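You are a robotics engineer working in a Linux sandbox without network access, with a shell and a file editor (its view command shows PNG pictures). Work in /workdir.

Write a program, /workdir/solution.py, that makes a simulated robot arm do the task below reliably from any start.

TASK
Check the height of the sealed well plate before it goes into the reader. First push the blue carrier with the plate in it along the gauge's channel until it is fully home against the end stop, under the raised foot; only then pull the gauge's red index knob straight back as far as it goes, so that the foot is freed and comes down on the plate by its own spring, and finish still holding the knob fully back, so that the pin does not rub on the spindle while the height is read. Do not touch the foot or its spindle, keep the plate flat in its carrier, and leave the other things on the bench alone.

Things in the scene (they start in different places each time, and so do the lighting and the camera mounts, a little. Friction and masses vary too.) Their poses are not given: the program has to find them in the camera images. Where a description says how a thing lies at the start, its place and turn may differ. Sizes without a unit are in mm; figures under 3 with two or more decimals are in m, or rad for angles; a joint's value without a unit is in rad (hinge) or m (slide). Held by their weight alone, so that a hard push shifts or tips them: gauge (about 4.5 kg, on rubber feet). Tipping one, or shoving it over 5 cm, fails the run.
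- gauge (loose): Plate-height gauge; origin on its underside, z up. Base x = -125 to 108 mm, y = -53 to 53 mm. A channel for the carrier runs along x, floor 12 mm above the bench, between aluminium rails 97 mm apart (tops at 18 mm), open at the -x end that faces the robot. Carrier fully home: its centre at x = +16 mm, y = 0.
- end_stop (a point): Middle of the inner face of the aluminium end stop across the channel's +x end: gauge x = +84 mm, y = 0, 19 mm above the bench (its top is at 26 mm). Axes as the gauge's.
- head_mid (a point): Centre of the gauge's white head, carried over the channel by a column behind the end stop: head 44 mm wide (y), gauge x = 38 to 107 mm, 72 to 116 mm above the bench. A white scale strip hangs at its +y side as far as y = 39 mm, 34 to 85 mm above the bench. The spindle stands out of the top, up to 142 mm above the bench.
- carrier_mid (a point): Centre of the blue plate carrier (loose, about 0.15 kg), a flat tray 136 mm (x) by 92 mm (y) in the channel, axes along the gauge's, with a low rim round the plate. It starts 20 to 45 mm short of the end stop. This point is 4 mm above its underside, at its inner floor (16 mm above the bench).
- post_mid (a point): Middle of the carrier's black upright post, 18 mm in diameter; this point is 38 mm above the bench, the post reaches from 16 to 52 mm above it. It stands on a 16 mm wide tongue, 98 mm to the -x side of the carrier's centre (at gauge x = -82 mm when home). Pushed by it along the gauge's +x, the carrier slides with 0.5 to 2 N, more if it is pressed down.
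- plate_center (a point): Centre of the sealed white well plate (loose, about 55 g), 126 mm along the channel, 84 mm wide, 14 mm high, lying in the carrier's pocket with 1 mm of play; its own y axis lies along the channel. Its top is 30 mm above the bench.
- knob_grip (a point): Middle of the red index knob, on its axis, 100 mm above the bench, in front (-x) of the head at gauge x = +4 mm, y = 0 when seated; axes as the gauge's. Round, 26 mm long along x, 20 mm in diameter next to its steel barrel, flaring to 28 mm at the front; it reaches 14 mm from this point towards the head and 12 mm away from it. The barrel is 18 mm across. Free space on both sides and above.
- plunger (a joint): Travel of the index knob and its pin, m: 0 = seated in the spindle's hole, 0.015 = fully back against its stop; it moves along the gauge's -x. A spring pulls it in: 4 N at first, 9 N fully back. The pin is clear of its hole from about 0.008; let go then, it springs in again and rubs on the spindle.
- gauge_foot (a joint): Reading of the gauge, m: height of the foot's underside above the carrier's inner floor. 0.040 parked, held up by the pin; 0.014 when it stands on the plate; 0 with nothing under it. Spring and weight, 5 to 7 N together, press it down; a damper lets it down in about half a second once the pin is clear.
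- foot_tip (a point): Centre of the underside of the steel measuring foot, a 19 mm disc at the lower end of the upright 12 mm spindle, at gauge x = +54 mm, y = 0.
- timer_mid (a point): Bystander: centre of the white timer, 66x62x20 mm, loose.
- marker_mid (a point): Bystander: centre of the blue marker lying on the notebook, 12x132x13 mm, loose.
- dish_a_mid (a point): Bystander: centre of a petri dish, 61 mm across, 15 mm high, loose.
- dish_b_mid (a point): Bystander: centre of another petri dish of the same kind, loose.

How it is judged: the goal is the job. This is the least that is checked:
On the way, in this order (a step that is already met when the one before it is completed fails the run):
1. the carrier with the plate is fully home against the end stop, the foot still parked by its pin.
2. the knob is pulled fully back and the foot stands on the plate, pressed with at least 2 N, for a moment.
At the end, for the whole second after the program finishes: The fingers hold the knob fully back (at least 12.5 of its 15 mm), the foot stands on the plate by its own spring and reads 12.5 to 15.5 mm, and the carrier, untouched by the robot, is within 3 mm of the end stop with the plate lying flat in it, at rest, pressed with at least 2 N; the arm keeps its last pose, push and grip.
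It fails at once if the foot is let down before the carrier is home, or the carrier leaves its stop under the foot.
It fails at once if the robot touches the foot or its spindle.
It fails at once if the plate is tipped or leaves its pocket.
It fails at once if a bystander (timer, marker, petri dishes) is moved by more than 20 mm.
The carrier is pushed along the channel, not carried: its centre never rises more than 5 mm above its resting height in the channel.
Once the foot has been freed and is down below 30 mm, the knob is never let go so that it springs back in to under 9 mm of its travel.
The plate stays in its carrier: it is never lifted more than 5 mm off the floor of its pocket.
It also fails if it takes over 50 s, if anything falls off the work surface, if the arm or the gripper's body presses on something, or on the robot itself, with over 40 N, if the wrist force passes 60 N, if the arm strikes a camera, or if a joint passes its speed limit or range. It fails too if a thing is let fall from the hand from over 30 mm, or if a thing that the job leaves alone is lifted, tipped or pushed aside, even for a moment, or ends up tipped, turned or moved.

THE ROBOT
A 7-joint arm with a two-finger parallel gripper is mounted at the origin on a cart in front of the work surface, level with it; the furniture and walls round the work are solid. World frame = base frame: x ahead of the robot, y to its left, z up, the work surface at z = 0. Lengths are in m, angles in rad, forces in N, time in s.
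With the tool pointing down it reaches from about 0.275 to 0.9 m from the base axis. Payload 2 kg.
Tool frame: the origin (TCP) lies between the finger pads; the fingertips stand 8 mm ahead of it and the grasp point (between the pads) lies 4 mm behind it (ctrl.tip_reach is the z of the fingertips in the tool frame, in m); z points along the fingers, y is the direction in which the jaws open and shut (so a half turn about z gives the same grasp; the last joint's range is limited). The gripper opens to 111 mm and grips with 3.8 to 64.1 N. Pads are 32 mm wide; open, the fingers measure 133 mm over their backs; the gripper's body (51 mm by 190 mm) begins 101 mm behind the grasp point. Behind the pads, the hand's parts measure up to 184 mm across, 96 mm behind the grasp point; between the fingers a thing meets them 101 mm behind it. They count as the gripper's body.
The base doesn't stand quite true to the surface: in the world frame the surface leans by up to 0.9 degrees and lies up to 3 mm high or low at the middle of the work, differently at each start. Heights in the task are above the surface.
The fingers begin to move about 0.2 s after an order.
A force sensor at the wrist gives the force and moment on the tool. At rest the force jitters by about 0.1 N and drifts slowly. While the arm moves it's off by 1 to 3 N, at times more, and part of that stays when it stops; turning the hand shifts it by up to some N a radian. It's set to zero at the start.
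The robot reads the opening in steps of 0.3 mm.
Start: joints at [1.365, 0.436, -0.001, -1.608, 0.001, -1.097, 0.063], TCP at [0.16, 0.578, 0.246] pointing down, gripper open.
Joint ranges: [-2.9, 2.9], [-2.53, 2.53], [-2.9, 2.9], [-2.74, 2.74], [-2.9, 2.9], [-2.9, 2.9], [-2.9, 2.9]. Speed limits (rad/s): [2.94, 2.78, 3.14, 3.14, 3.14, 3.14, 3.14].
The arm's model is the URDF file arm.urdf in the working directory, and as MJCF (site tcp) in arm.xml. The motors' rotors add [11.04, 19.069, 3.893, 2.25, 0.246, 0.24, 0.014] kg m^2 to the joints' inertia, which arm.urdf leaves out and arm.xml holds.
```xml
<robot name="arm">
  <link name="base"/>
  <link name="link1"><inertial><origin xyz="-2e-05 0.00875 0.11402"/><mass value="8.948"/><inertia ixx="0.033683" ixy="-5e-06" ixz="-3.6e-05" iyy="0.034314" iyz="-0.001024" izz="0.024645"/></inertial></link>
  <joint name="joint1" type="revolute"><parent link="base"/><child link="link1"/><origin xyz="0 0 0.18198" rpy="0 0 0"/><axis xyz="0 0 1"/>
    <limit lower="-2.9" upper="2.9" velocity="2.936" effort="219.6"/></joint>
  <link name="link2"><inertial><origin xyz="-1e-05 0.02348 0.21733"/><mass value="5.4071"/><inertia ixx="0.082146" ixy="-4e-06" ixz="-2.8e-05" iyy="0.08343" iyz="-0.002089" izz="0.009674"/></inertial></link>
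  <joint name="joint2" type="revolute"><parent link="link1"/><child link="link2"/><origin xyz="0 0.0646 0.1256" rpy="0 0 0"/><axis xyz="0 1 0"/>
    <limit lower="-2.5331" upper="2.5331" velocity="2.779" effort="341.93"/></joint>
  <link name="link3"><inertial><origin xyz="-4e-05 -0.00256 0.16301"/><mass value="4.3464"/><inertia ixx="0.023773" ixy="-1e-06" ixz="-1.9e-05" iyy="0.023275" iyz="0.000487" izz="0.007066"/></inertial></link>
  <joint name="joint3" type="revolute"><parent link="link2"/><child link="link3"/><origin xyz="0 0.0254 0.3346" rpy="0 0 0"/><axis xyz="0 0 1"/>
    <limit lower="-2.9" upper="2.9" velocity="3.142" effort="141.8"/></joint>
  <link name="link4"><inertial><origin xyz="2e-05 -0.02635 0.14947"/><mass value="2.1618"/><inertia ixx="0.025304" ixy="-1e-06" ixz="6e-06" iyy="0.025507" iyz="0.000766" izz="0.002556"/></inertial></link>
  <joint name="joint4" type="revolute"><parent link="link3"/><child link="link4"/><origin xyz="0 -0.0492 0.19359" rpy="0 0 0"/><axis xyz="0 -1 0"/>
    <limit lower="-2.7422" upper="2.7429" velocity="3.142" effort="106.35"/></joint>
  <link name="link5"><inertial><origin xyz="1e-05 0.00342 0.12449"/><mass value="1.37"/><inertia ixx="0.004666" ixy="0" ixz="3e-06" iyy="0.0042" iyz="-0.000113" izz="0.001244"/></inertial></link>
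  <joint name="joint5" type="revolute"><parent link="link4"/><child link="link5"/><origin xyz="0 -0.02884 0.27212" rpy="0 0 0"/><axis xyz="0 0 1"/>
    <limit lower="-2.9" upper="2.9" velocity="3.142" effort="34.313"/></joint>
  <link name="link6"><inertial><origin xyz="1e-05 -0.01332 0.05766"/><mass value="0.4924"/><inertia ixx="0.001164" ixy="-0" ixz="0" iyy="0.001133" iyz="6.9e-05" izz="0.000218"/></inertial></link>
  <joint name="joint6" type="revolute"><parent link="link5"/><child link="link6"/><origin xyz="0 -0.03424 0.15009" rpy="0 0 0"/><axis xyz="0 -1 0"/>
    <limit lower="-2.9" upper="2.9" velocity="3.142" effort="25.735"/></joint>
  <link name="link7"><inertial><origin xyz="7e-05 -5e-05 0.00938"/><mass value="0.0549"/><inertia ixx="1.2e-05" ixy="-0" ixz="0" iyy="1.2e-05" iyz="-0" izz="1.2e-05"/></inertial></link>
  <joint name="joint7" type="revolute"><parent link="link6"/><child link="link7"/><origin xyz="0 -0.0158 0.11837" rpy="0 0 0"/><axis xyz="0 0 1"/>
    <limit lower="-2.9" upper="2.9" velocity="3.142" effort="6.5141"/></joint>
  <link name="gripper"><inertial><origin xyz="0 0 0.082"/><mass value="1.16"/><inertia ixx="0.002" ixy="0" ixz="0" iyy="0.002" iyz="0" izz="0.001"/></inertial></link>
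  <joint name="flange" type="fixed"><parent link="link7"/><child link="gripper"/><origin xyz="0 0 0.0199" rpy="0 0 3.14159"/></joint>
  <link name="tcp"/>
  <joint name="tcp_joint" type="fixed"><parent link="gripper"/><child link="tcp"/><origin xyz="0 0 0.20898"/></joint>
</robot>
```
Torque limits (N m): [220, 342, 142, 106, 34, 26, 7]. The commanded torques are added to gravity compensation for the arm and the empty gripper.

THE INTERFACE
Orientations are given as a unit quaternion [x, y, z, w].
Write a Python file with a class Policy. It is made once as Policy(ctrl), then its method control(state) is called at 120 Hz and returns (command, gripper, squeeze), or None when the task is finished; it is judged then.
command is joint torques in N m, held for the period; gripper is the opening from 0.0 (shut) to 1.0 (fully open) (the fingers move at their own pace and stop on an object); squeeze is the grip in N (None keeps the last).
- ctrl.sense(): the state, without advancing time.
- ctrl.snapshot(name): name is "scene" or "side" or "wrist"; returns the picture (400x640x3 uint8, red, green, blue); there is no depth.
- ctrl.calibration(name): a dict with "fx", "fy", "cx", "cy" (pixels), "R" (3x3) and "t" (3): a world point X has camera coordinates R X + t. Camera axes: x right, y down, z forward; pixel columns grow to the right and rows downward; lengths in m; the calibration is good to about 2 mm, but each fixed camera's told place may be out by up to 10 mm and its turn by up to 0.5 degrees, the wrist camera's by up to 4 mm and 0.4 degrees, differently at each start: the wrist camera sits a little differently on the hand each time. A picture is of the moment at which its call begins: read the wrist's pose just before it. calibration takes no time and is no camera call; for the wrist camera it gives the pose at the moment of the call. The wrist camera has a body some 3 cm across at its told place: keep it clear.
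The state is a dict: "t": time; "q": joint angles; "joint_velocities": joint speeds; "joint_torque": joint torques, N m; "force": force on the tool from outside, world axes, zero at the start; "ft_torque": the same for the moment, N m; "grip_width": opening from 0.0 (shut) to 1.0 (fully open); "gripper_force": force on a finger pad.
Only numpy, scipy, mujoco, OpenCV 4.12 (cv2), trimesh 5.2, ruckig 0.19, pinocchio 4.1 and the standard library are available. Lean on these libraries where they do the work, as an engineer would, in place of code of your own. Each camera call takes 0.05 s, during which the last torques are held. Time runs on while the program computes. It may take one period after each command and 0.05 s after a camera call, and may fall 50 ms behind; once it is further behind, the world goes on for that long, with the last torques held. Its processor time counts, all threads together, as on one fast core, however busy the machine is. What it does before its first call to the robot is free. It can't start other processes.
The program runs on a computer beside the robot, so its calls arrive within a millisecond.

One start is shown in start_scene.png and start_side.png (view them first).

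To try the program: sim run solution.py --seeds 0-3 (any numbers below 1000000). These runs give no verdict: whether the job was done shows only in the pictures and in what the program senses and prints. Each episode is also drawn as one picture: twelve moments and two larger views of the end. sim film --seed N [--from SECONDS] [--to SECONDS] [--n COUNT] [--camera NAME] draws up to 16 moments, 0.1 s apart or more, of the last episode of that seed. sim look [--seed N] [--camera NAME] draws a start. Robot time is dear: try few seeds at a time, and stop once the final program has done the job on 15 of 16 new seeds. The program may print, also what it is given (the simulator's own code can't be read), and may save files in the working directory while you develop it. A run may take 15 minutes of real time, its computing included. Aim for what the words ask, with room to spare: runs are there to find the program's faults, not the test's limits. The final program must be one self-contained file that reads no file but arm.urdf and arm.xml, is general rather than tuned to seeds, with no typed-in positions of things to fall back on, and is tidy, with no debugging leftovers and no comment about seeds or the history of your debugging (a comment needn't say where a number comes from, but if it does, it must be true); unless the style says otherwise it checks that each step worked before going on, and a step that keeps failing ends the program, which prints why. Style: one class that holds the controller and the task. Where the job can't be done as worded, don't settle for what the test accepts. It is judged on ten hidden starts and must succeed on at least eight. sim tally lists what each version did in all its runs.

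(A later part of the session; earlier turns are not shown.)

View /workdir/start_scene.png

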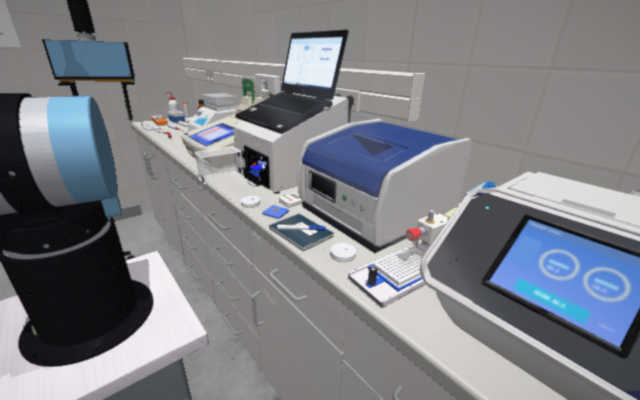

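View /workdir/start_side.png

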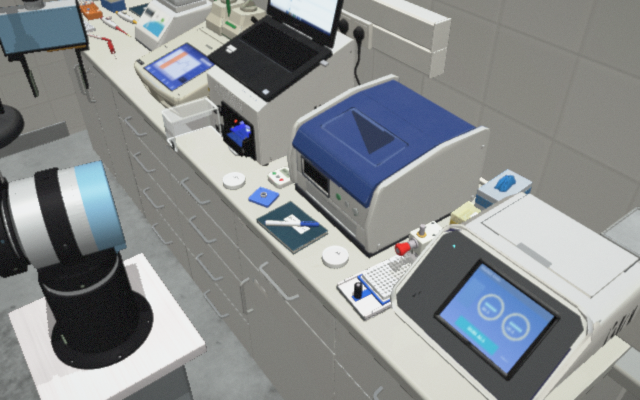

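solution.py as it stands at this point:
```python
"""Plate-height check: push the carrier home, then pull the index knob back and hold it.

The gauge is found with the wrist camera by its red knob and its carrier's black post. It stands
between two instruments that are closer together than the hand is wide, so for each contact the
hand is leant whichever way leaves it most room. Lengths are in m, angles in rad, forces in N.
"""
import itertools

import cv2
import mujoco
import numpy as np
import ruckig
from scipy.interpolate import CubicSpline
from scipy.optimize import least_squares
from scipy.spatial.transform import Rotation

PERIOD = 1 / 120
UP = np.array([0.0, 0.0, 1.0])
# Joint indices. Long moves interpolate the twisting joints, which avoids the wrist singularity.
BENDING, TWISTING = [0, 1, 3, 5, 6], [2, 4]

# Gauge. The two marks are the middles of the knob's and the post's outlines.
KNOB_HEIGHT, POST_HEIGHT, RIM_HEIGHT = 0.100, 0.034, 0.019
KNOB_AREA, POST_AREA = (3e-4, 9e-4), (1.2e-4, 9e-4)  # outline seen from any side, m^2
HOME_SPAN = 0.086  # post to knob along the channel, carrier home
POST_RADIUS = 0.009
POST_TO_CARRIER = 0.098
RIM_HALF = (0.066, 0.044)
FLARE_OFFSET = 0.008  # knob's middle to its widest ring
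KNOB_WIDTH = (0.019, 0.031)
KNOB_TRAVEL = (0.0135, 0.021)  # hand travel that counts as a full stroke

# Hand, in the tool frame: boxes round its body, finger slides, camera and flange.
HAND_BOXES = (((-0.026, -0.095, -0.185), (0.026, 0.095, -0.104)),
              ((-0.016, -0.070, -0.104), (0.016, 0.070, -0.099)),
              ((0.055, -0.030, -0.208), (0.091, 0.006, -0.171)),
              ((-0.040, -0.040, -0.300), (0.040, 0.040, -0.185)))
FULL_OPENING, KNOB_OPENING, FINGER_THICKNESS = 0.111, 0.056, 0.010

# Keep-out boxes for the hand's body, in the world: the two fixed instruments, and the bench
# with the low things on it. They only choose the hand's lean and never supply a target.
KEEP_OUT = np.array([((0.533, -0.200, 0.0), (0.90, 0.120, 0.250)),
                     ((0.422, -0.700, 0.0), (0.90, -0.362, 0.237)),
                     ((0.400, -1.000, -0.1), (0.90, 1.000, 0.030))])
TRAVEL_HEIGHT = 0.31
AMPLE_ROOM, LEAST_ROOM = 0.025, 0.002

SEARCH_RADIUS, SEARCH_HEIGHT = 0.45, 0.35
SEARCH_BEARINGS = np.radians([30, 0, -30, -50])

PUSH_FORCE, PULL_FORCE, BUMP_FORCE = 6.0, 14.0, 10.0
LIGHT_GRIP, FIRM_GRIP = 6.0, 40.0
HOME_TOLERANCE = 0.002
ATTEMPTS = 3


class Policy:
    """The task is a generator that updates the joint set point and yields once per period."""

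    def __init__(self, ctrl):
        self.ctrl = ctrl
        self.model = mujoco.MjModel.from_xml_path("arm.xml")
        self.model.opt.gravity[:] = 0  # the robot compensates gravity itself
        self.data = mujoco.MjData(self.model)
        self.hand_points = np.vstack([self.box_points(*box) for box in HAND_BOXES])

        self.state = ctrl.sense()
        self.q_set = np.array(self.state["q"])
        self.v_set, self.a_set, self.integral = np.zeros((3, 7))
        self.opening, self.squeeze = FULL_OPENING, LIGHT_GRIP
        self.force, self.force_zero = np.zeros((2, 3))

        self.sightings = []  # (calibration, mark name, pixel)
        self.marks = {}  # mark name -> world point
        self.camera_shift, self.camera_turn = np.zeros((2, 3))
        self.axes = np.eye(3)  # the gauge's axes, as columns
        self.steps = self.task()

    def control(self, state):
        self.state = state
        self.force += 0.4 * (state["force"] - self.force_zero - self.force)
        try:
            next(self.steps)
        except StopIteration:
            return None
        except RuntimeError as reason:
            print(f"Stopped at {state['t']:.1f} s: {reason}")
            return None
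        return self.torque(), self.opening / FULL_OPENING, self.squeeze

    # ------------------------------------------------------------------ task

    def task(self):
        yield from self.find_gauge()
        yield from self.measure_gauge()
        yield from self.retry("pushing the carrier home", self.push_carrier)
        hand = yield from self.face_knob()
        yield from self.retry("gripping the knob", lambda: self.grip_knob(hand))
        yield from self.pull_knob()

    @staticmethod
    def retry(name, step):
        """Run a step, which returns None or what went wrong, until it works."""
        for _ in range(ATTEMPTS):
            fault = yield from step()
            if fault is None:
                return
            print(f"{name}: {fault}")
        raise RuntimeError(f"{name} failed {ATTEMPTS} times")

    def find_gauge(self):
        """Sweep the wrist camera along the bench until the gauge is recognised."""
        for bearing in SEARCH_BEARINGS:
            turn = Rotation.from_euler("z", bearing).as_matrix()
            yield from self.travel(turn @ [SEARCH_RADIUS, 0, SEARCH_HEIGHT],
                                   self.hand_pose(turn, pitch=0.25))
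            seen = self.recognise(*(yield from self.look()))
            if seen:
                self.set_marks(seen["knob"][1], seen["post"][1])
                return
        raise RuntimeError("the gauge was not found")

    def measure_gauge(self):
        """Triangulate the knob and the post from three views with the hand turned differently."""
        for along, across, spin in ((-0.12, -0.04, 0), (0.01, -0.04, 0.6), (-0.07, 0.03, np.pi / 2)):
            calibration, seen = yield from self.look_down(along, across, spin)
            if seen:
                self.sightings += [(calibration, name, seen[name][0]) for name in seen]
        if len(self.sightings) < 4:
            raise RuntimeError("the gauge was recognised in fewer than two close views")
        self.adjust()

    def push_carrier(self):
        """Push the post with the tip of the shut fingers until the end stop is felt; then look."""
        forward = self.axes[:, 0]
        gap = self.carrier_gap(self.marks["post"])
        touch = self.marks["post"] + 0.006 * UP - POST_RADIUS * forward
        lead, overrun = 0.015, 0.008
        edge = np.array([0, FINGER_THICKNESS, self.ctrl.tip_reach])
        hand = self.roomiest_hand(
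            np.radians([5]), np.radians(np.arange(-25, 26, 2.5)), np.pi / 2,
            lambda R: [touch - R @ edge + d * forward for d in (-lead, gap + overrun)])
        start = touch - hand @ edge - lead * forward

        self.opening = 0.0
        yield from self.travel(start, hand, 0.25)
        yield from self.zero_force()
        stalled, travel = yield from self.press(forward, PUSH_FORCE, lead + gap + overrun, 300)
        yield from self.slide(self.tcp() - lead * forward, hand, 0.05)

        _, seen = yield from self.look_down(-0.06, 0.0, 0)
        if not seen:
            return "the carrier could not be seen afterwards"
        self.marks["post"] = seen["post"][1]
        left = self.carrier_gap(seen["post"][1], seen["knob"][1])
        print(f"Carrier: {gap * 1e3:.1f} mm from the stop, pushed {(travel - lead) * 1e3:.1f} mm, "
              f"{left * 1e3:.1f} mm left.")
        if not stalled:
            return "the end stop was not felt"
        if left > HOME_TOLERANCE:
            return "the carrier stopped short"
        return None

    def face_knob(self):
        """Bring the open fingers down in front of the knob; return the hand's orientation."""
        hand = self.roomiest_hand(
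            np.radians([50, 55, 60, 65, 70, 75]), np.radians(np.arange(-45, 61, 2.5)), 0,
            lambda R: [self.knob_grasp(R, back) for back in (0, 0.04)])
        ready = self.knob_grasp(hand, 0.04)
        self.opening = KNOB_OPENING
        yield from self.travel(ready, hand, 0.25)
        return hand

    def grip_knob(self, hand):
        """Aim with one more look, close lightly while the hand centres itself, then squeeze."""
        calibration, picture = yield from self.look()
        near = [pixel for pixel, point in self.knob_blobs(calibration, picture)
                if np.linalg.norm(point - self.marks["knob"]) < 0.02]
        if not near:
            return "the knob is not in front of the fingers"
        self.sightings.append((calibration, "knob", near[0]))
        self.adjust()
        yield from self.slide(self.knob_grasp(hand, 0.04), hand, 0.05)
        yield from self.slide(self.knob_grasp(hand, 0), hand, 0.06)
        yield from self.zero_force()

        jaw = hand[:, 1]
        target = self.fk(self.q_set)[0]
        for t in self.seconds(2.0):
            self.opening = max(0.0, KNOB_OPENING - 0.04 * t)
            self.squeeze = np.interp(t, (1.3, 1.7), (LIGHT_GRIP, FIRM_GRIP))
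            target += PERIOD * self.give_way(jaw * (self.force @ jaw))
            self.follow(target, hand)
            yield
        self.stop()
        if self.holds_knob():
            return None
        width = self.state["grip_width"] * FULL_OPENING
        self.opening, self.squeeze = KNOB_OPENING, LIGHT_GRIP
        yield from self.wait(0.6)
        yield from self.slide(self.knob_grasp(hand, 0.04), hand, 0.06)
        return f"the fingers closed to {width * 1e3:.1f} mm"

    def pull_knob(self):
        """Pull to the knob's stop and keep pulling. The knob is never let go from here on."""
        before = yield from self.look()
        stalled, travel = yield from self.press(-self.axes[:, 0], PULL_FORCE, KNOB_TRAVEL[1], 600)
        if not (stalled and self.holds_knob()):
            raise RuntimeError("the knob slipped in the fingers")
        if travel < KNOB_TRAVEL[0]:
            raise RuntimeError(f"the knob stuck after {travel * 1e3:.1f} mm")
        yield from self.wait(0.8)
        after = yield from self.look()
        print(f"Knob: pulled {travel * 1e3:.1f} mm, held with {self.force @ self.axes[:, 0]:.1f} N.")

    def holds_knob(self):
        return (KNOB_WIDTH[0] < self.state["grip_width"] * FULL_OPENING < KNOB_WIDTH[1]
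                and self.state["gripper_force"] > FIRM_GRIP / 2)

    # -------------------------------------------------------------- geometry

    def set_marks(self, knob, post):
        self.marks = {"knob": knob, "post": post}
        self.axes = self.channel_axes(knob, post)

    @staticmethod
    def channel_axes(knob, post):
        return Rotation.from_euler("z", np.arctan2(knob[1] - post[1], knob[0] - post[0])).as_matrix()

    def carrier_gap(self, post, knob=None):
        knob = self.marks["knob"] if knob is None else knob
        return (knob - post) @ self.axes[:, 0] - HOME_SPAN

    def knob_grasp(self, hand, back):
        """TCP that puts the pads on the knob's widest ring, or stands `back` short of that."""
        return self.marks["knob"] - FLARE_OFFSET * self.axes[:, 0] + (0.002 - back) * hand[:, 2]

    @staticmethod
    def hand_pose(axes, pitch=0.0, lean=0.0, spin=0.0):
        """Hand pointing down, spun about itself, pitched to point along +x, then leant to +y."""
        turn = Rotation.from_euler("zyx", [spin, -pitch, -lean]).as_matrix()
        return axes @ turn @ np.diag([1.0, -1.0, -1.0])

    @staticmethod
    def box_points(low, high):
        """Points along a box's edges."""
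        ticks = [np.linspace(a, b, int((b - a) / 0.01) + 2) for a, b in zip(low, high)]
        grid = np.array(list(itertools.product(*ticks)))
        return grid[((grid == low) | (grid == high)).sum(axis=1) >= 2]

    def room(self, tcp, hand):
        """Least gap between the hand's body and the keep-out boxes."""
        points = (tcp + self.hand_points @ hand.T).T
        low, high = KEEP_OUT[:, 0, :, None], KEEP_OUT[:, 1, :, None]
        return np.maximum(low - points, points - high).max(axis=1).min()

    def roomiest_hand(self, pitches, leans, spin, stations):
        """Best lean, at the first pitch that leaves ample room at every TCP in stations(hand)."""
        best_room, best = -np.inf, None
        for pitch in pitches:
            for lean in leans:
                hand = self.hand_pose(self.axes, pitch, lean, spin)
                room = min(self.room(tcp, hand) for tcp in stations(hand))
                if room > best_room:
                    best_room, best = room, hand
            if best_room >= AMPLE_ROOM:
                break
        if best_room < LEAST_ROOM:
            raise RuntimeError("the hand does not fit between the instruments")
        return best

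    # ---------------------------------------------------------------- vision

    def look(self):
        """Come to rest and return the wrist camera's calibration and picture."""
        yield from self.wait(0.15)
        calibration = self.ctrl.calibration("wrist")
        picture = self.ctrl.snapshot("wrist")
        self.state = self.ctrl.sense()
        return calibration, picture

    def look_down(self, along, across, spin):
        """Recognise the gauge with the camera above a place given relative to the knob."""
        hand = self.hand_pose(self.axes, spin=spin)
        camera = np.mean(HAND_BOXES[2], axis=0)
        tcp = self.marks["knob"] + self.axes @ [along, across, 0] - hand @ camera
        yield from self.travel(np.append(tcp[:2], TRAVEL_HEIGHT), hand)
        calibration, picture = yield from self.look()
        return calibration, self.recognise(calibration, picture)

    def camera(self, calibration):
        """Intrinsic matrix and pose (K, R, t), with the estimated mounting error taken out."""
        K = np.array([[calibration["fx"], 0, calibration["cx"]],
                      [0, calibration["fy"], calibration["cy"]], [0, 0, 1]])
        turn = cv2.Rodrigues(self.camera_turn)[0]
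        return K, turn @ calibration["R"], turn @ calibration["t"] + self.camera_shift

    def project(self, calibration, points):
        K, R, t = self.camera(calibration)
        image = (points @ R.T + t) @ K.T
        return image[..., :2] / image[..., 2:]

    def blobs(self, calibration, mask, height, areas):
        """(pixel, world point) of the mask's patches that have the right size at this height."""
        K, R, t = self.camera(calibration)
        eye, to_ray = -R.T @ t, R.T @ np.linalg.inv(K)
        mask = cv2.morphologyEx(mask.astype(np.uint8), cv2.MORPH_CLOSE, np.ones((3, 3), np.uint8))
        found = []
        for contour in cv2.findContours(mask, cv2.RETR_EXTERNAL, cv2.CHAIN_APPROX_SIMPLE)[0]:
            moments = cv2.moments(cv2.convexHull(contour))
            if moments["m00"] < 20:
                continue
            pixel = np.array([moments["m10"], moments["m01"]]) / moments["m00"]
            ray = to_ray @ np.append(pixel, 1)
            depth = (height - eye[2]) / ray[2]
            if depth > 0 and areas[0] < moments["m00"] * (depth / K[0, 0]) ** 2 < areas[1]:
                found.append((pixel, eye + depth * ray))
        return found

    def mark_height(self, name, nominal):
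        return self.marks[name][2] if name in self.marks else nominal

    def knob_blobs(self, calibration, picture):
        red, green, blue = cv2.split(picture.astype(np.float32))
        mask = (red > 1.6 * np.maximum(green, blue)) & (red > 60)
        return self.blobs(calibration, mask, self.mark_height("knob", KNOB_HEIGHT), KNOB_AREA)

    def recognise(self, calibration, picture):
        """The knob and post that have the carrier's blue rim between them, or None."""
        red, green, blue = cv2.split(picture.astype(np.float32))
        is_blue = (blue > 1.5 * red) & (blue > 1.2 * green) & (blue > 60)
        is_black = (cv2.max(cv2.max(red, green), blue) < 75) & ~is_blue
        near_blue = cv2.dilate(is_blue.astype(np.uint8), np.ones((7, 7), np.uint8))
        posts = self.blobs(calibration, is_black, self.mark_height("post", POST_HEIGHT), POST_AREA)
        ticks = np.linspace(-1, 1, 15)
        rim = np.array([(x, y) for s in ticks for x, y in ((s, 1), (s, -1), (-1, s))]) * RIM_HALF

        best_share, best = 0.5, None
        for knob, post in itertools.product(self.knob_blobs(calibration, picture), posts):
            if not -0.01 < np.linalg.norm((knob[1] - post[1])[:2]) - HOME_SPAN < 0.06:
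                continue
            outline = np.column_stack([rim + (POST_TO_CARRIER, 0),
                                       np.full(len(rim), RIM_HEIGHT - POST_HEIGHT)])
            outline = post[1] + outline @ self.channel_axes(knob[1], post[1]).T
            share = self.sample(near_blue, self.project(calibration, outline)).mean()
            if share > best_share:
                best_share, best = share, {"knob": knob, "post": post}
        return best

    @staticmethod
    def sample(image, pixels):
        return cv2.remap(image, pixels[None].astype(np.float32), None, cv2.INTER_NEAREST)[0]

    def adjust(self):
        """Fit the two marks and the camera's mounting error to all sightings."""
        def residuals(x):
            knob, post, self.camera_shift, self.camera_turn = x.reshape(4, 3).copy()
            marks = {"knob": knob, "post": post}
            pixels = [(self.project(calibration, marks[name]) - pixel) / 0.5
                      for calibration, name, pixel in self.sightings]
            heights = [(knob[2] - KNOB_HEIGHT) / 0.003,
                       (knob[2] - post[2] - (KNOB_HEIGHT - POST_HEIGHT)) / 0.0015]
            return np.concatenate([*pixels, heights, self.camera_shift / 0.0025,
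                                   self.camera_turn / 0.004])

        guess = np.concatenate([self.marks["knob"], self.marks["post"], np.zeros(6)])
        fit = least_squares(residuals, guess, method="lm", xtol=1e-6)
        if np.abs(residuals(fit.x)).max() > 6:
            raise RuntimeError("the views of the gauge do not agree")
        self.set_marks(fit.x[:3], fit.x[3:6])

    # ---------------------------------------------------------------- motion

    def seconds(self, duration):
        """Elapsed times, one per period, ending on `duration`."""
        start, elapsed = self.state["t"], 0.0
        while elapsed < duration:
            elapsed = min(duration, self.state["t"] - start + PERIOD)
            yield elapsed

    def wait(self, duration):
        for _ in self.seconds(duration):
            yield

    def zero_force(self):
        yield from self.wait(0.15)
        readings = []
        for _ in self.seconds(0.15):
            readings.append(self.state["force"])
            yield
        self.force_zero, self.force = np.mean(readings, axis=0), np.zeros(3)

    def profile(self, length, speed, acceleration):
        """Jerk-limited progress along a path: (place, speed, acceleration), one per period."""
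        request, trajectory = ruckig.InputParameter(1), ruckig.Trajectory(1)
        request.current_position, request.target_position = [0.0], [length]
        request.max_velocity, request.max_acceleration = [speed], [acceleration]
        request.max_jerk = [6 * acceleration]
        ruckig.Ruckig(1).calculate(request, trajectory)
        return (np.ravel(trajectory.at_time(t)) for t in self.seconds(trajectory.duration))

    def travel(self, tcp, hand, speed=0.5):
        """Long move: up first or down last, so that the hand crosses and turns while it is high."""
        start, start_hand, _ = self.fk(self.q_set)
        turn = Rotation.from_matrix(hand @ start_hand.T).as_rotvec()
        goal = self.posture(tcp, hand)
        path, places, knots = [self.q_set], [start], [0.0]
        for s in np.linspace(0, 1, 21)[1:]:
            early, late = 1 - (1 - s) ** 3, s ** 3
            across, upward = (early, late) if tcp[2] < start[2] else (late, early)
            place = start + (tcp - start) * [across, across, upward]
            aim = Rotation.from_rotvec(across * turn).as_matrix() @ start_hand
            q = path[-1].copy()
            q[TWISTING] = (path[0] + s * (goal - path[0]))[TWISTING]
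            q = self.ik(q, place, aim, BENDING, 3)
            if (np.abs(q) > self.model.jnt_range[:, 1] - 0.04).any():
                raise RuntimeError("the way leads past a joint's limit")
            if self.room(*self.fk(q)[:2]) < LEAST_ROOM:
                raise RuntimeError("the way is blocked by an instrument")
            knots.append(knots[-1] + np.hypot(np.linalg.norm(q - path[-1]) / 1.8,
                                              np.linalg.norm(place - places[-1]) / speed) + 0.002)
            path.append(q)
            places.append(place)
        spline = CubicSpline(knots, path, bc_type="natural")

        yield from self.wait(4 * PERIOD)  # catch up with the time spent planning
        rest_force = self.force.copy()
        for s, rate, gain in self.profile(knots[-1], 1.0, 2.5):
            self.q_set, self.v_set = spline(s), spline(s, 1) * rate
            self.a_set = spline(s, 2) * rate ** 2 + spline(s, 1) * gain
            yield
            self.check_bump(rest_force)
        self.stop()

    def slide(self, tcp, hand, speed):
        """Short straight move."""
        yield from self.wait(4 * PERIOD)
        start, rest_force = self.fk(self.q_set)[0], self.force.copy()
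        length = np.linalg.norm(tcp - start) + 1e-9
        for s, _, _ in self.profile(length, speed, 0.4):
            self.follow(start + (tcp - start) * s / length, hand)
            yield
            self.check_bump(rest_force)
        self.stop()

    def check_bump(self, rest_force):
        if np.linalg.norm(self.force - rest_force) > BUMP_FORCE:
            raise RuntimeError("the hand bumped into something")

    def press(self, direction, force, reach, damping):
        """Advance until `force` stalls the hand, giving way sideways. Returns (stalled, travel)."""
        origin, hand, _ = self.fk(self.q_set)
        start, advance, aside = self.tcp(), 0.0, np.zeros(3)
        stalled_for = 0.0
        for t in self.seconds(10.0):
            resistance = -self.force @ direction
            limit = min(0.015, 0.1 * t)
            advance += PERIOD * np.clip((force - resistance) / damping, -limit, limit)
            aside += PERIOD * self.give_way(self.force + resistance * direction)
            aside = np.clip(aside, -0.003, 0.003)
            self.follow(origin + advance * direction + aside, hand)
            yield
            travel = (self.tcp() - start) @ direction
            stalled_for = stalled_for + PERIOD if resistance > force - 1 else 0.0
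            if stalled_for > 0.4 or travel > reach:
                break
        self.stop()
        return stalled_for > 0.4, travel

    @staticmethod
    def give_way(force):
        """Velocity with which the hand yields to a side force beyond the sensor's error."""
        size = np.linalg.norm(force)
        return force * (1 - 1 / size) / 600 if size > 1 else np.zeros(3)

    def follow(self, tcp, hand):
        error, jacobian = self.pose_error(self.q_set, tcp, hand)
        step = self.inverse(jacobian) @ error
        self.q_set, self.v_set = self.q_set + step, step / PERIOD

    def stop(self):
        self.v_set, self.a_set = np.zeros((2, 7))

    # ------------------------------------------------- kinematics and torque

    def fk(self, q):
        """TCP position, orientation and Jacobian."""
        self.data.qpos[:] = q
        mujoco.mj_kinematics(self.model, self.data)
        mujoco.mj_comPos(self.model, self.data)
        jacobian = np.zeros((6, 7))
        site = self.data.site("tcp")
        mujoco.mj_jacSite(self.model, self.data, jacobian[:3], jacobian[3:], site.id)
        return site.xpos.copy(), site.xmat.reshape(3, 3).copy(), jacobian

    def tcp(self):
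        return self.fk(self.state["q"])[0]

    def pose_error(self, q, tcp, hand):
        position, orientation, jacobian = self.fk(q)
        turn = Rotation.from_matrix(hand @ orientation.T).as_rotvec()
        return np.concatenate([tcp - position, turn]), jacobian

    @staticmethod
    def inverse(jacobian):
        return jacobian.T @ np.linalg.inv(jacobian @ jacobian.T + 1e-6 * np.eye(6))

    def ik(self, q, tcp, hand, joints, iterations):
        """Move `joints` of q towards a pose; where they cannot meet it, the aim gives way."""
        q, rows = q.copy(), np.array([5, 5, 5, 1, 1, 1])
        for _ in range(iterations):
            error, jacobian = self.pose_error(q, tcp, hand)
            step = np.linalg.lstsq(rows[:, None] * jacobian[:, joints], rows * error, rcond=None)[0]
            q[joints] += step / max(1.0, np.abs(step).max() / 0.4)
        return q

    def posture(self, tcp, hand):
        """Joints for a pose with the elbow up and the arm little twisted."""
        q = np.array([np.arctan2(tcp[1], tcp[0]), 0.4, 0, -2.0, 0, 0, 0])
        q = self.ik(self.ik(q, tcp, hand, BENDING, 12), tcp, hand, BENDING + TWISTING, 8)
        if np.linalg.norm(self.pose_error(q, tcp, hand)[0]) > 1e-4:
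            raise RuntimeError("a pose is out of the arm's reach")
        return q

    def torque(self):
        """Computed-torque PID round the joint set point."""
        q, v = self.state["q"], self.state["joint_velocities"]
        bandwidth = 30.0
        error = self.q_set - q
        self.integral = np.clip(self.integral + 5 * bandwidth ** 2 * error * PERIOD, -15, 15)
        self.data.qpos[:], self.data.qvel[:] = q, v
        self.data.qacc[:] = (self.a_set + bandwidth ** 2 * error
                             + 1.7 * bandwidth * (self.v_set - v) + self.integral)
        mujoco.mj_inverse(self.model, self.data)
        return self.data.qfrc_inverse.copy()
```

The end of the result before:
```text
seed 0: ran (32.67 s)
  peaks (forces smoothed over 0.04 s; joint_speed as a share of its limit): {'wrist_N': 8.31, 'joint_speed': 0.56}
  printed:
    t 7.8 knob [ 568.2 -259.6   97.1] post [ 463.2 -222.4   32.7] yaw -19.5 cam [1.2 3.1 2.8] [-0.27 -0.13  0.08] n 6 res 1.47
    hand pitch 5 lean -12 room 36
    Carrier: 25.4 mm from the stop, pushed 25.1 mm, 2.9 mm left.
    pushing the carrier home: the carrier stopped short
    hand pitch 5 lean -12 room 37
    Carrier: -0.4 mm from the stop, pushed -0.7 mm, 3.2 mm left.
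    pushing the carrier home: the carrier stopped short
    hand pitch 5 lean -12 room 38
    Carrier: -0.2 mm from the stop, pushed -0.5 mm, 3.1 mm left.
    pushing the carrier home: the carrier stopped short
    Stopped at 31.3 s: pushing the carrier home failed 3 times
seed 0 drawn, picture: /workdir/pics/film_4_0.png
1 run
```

```bash
cd /workdir; cat > dev/show.py <<'E'
import sys,pickle,glob,os,numpy as np,cv2
sys.path.insert(0,'.');import solution as S
np.set_printoptions(precision=2,suppress=True,linewidth=190)
class C:
    tip_reach=.008
    def sense(s): return dict(t=0,q=np.zeros(7))
def load(f=None):
    f=f or max(glob.glob('dev/run_*'),key=os.path.getmtime);return pickle.load(open(f,'rb'))
if __name__=='__main__':
    D=load(*sys.argv[1:]);p=S.Policy(C());p.marks=D['marks'];p.camera_shift,p.camera_turn=D['pics'][-1][4:];T=[]
    for t,k,im,*_ in D['pics'][2:10]:
        r=p.recognise(k,im);big=cv2.resize(im[:,:,::-1],None,fx=3,fy=3,interpolation=cv2.INTER_CUBIC)
        c=p.project(k,(p.marks['knob']+p.marks['post'])/2 if r else p.marks['knob'])
        if r:
            for n in r: cv2.circle(big,tuple(((r[n][0]+.5)*3).astype(int)),2,(0,255,0),-1)
            print(round(t,1),[(r[n][1]*1e3) for n in r])
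        T.append(cv2.getRectSubPix(big,(480,560),tuple(float(x) for x in c*3)))
    T+=[T[0]*0]*(8-len(T));cv2.imwrite('dev/m.png',np.vstack([np.hstack(T[:4]),np.hstack(T[4:])]))
E
python dev/show.py
```

View /workdir/dev/m.png

```text
5.0 [array([ 566.75, -259.23,   97.07]), array([ 465.08, -223.02,   32.73])]
6.4 [array([ 569.05, -259.51,   97.07]), array([ 462.49, -222.03,   32.73])]
7.8 [array([ 569.29, -260.27,   97.07]), array([ 461.66, -222.  ,   32.73])]
16.5 [array([ 570.81, -262.12,   97.07]), array([ 486.96, -232.6 ,   32.73])]
23.9 [array([ 570.81, -262.12,   97.07]), array([ 486.36, -233.47,   32.73])]
31.4 [array([ 570.77, -262.21,   97.07]), array([ 486.12, -234.21,   32.73])]
```

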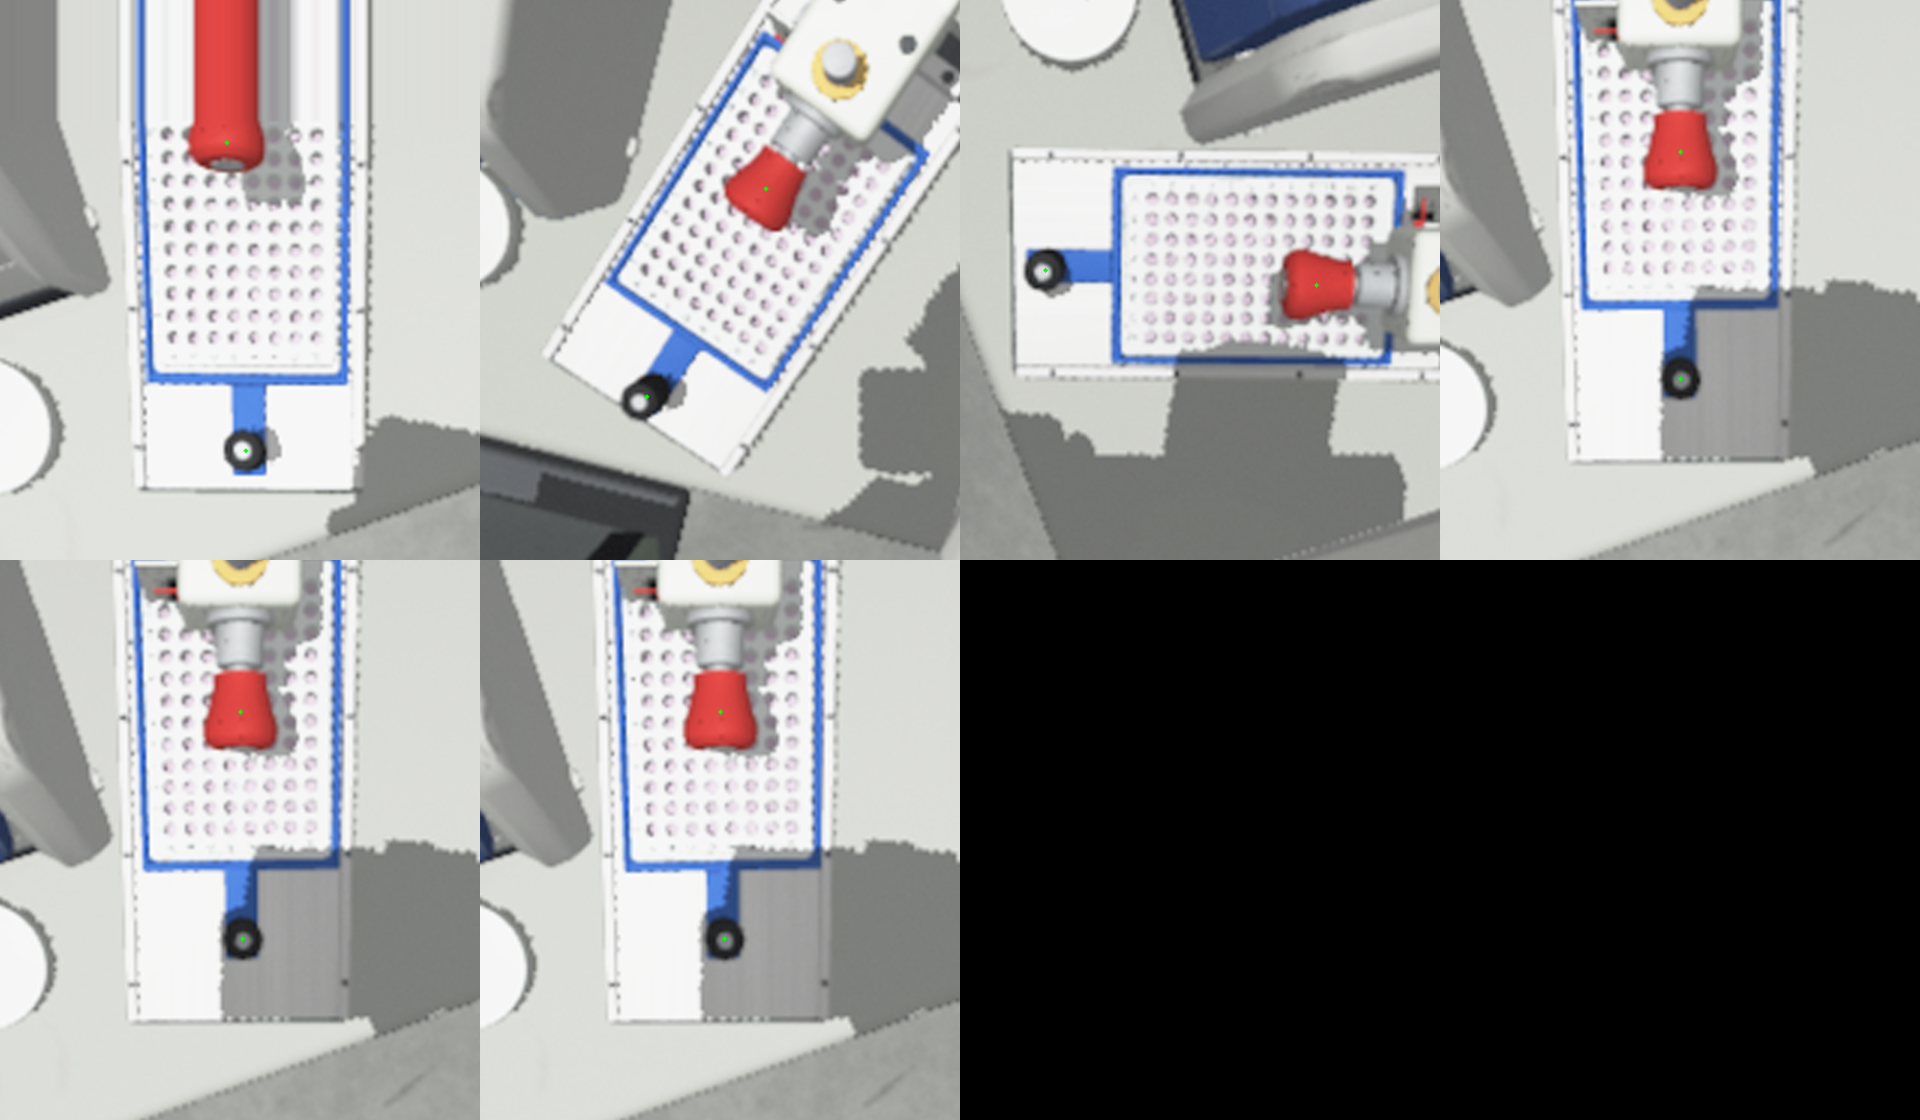

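```bash
cd /workdir; cat > dev/trace.py <<'E'
import sys;sys.path.insert(0,'dev');from show import *
D=load(*sys.argv[1:2]);L=D['log'];A=D['axes']
for t0,t1 in D['ev']:
    if t0>D['ev'][0][0] and t0<D['ev'][-1][0]: continue
    pre=2.3 if t0>D['ev'][0][0] else 0
    S_=L[(L[:,0]>=t0-pre)&(L[:,0]<=t1+1.2)];p0=S_[0,1:4];print('t | tcp | set | force | width grip')
    for r in S_[::18]: print('%.2f'%r[0],(r[1:4]-p0)@A*1e3,(r[4:7]-p0)@A*1e3,(r[7:10]-r[10:13])@A,'%.1f %.1f'%(r[13]*111,r[14]))
print('gaps',np.unique(np.diff(L[:,0]).round(3),return_counts=True),'max track err mm',1e3*np.linalg.norm(L[:,1:4]-L[:,4:7],axis=1).max())
E
python dev/trace.py | head -36;python dev/trace.py | tail -1
```

```text
t | tcp | set | force | width grip
10.22 [0. 0. 0.] [0.01 0.   0.03] [-0.06  0.05  0.05] 0.5 0.0
10.38 [ 1.18  0.1  -0.1 ] [1.31 0.   0.03] [-0.24 -0.26 -0.47] 0.5 0.0
10.53 [4.06 0.55 0.01] [3.56 0.   0.03] [-0.1   0.05 -0.03] 0.5 0.0
10.68 [6.01 0.24 0.03] [5.81 0.   0.03] [ 0.2  -0.15  0.33] 0.5 0.0
10.82 [8.14 0.09 0.03] [8.06 0.   0.03] [-0.07 -0.56 -0.35] 0.5 0.0
10.97 [10.32  0.04  0.02] [10.31  0.    0.03] [ 0.05 -0.06 -0.38] 0.5 0.0
11.12 [12.57  0.01  0.03] [12.56  0.    0.03] [-0.43 -0.37 -0.38] 0.5 0.0
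11.28 [14.81 -0.01  0.03] [14.81  0.    0.03] [-0.69 -0.15 -0.13] 0.5 0.0
11.43 [16.85  0.04  0.  ] [17.06  0.    0.03] [-0.49 -0.45 -1.13] 0.5 0.3
11.57 [19.25  0.01  0.02] [19.31  0.    0.02] [-0.59  0.17 -0.33] 0.5 0.2
11.72 [21.54  0.01  0.01] [21.56  0.    0.02] [-0.28 -0.17  0.09] 0.5 0.3
11.88 [23.82  0.01  0.02] [23.81  0.    0.02] [-0.76 -0.4  -0.87] 0.5 0.2
12.03 [26.06  0.    0.02] [26.06  0.    0.02] [-0.37 -0.4  -0.89] 0.5 0.2
12.18 [28.32  0.01  0.02] [28.31  0.    0.02] [-0.47  0.03 -1.01] 0.5 0.2
12.32 [30.57  0.    0.02] [30.56  0.    0.02] [-0.82  0.51 -0.54] 0.5 0.2
12.47 [32.81  0.01  0.01] [32.81  0.    0.02] [-1.03  0.31 -0.35] 0.5 0.2
12.62 [35.05 -0.    0.02] [35.06  0.    0.02] [-0.69  0.14 -0.67] 0.5 0.2
12.78 [37.31  0.    0.01] [37.31  0.    0.02] [-0.56  0.4  -0.95] 0.5 0.2
12.93 [39.55  0.    0.  ] [39.56  0.    0.02] [-0.35 -0.31 -0.91] 0.5 0.2
13.07 [40.02  0.09 -0.09] [41.22 -0.03  0.04] [-4.34 -1.03  1.09] 0.5 2.3
13.22 [40.09  0.09 -0.04] [41.55 -0.11  0.12] [-6.12 -1.18  0.83] 0.5 3.1
13.38 [40.1   0.1  -0.04] [41.42 -0.17  0.16] [-6.31 -1.04  0.66] 0.5 3.2
13.53 [40.13 -0.13  0.08] [40.93 -0.18  0.17] [-7.1   1.08 -0.46] 0.5 3.4
13.68 [40.06 -0.39  0.14] [40.15 -0.18  0.17] [-5.63  1.33 -0.46] 0.5 2.9
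13.82 [37.26 -1.11  0.44] [34.39 -0.16  0.13] [-0.38 -0.73 -0.45] 0.5 0.0
13.97 [28.37 -0.56  0.22] [27.41 -0.14  0.1 ] [-1.41 -0.2   1.51] 0.5 0.0
14.12 [25.53 -0.31  0.12] [25.14 -0.13  0.08] [ 0.11  0.21 -0.28] 0.5 0.0
14.28 [25.58 -0.27  0.45] [25.14 -0.13  0.6 ] [ 0.09 -0.36 -1.03] 0.5 0.0
14.43 [25.72  0.43 11.23] [25.35 -0.19 11.29] [-0.71 -0.09 -2.26] 0.5 0.0
14.57 [25.62  0.22 41.92] [25.45 -0.18 41.94] [ 0.07 -0.76 -1.06] 0.5 0.0
14.72 [25.9  -0.11 90.75] [25.82 -0.24 90.76] [ 0.62 -1.96 -0.02] 0.5 0.0
t | tcp | set | force | width grip
24.48 [0. 0. 0.] [ 0.07  0.22 -0.04] [-0.08 -1.31  0.31] 0.5 0.0
24.62 [ 2.17  1.52 -0.97] [ 2.19  1.6  -0.98] [0.52 0.32 0.92] 0.5 0.0
24.77 [ 4.38  2.96 -3.77] [ 4.39  2.97 -3.78] [-0.46 -1.33 -0.05] 0.5 0.0
gaps (array([0.01, 0.06]), array([3710,    7])) max track err mm 3.3969283813367586
```

```bash
cd /workdir; python - <<'E'
s=open('solution.py').read()
s=s.replace('''        hand = self.hand_pose(self.axes, spin=spin)
''','''        hand = self.hand_pose(self.axes @ Rotation.from_euler("z", spin).as_matrix(), pitch=0.15)
''')
s=s.replace("((-0.12, -0.04, 0), (0.01, -0.04, 0.6), (-0.07, 0.03, np.pi / 2))","((-0.13, -0.04, -0.4), (-0.02, -0.03, 0.3), (-0.07, 0.03, np.pi / 2))")
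s=s.replace("self.look_down(-0.06, 0.0, 0)","self.look_down(-0.07, 0.0, 0)")
s=s.replace('''            if moments["m00"] < 20:
                continue
''','''            clipped = contour.min() == 0 or (contour.max(axis=0) + 1 == mask.shape[::-1]).any()
            if clipped or moments["m00"] < 20:
                continue
''')
open('solution.py','w').write(s)
E
cat solution.py dev/wrap.txt > trial.py; sim run trial.py --seeds 0; python dev/show.py; python dev/trace.py | tail -45
```

View /workdir/dev/m.png

```text
seed 0: ran (27.73 s)
  peaks (forces smoothed over 0.04 s; joint_speed as a share of its limit): {'wrist_N': 15.85, 'joint_speed': 0.56}
  printed:
    t 8.0 knob [ 567.6 -261.4  101.5] post [ 462.5 -223.8   35.9] yaw -19.7 cam [ 0.2  2.7 -0.8] [-0.18 -0.03 -0.04] n 6 res 0.18
    hand pitch 5 lean -12 room 38
    Carrier: 25.6 mm from the stop, pushed 25.3 mm, 1.2 mm left.
    hand pitch 65 lean -17 room 26
    t 19.5 knob [ 567.8 -261.4   99.8] post [ 462.5 -223.8   34.3] yaw -19.6 cam [ 0.1  3.2 -1.7] [-0.14 -0.03 -0.  ] n 7 res 0.19
    Knob: pulled 15.2 mm, held with 15.6 N.
seed 0 drawn, picture: /workdir/pics/film_5_0.png
1 run
5.0 [array([ 567.78, -261.46,   99.83]), array([ 462.9 , -223.88,   34.28])]
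6.4 [array([ 567.54, -261.42,   99.83]), array([ 462.15, -223.76,   34.28])]
8.0 [array([ 568.02, -261.28,   99.83]), array([ 462.36, -223.9 ,   34.28])]
16.6 [array([ 567.77, -261.8 ,   99.83]), array([ 485.37, -232.76,   34.28])]
13.97 [37.88 -1.15  0.47] [35.04 -0.15  0.17] [-0.56 -0.19  1.72] 0.5 0.0
14.12 [29.02 -0.58  0.28] [27.95 -0.1   0.14] [-0.25  0.56  0.14] 0.5 0.0
14.28 [25.74 -0.28  0.18] [25.36 -0.08  0.13] [ 0.17  0.1  -0.16] 0.5 0.0
14.43 [25.78 -0.27  0.37] [25.35 -0.08  0.51] [-0.11 -0.09 -0.96] 0.5 0.0
14.57 [25.92  0.47 10.16] [25.54 -0.13 10.26] [ 0.22 -0.33 -1.08] 0.5 0.0
14.72 [25.81  0.28 39.79] [25.64 -0.13 39.82] [ 0.53 -1.56 -0.74] 0.5 0.0
14.88 [26.13 -0.04 87.98] [26.03 -0.19 87.98] [ 0.6  -1.68 -2.72] 0.5 0.0
t | tcp | set | force | width grip
21.05 [0. 0. 0.] [-0.08  0.    0.05] [ 0.35 -0.54  0.72] 56.0 0.0
21.20 [-0.05 -0.   -0.02] [-0.08  0.    0.05] [0.02 0.02 0.1 ] 56.0 0.0
21.35 [-0.08  0.01 -0.04] [-0.08  0.    0.05] [ 0.   -0.04  0.02] 56.0 0.0
21.50 [-0.09  0.01 -0.04] [-0.08  0.    0.05] [ 0.    0.02 -0.  ] 51.5 0.0
21.65 [-0.12  0.01 -0.05] [-0.08  0.    0.05] [-0.    0.15 -0.  ] 45.8 0.0
21.80 [-0.12  0.01 -0.05] [-0.08  0.    0.05] [ 0.07  0.04 -0.03] 39.8 0.0
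21.95 [-0.11  0.01 -0.04] [-0.08  0.    0.05] [-0.02 -0.   -0.03] 33.7 0.0
22.10 [-0.11  0.03 -0.04] [-0.08  0.    0.05] [-0.07  0.11  0.26] 27.7 0.3
22.25 [-0.1   0.04 -0.03] [-0.08  0.    0.05] [-0.17  0.65  0.2 ] 27.2 6.0
22.40 [-0.11  0.03 -0.04] [-0.08  0.    0.05] [-0.21  0.83  0.08] 27.2 6.0
22.55 [-0.11  0.03 -0.02] [-0.08  0.    0.05] [-0.19  0.84 -0.25] 26.9 14.5
22.70 [-0.1   0.02 -0.02] [-0.08  0.    0.05] [-0.19  0.93 -0.27] 26.7 27.3
22.85 [-0.1   0.03 -0.02] [-0.08  0.    0.05] [-0.07  0.9  -0.3 ] 26.4 40.0
23.00 [-0.11  0.02 -0.02] [-0.08  0.    0.05] [-0.06  0.93 -0.26] 26.4 40.0
23.15 [-0.11 -0.01 -0.01] [-0.08  0.    0.05] [-0.04  1.14 -0.31] 26.4 40.0
23.30 [-0.13  0.01 -0.03] [-0.09  0.    0.05] [-0.04  1.14 -0.26] 26.4 40.0
23.50 [-0.62  0.    0.11] [-1.24  0.13 -0.26] [ 7.92  1.54 -3.5 ] 26.4 40.0
23.65 [-1.95  0.03  0.05] [-2.58  0.26 -0.7 ] [ 8.48 -0.02 -2.02] 26.4 40.0
23.80 [-3.48  0.03 -0.  ] [-3.95  0.28 -0.78] [ 9.07  1.34 -0.7 ] 26.4 40.0
23.95 [-4.89  0.06 -0.06] [-5.26  0.28 -0.78] [8.71 0.41 0.94] 26.4 40.0
24.10 [-6.71  0.1  -0.14] [-6.94  0.28 -0.64] [4.51 0.09 3.34] 26.4 40.0
24.25 [-8.87  0.11 -0.04] [-8.91  0.25 -0.2 ] [ 7.65 -0.28  2.06] 26.4 40.0
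24.40 [-10.46   0.09  -0.03] [-10.51   0.17   0.02] [ 7.65 -0.6   1.37] 26.4 40.0
24.55 [-12.07   0.08   0.01] [-12.06   0.1    0.13] [ 8.21 -0.38  0.87] 26.4 40.0
24.70 [-13.48   0.09   0.03] [-13.5    0.1    0.14] [ 8.21 -0.56  0.35] 26.4 40.0
24.85 [-14.92   0.1    0.03] [-14.9    0.1    0.14] [ 9.17 -0.47 -0.29] 26.4 40.0
25.00 [-15.3    0.09   0.1 ] [-15.54   0.06   0.04] [12.73 -0.59 -1.51] 26.4 40.0
25.15 [-15.32   0.07   0.09] [-15.66   0.02  -0.12] [14.08 -0.43 -1.5 ] 26.4 40.0
25.30 [-15.34   0.07   0.07] [-15.58  -0.01  -0.21] [14.47 -0.34 -0.99] 26.4 40.0
25.45 [-15.33   0.05   0.07] [-15.5   -0.01  -0.22] [14.46 -0.27 -1.  ] 26.4 40.0
25.60 [-15.33   0.06   0.07] [-15.5   -0.01  -0.22] [14.42 -0.35 -1.02] 26.4 40.0
25.75 [-15.34   0.08   0.07] [-15.5   -0.01  -0.22] [14.71 -0.35 -0.98] 26.4 40.0
25.90 [-15.36   0.08   0.06] [-15.5   -0.01  -0.22] [14.91 -0.25 -1.01] 26.4 40.0
26.05 [-15.35   0.07   0.05] [-15.5   -0.01  -0.22] [15.13 -0.29 -0.54] 26.4 40.0
26.20 [-15.35   0.06   0.04] [-15.5   -0.01  -0.22] [15.2  -0.44 -0.36] 26.4 40.0
26.35 [-15.36   0.07   0.01] [-15.5   -0.01  -0.22] [15.59 -0.27  0.19] 26.4 40.0
gaps (array([0.01, 0.06]), array([3110,    8])) max track err mm 3.0281907983008036
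```

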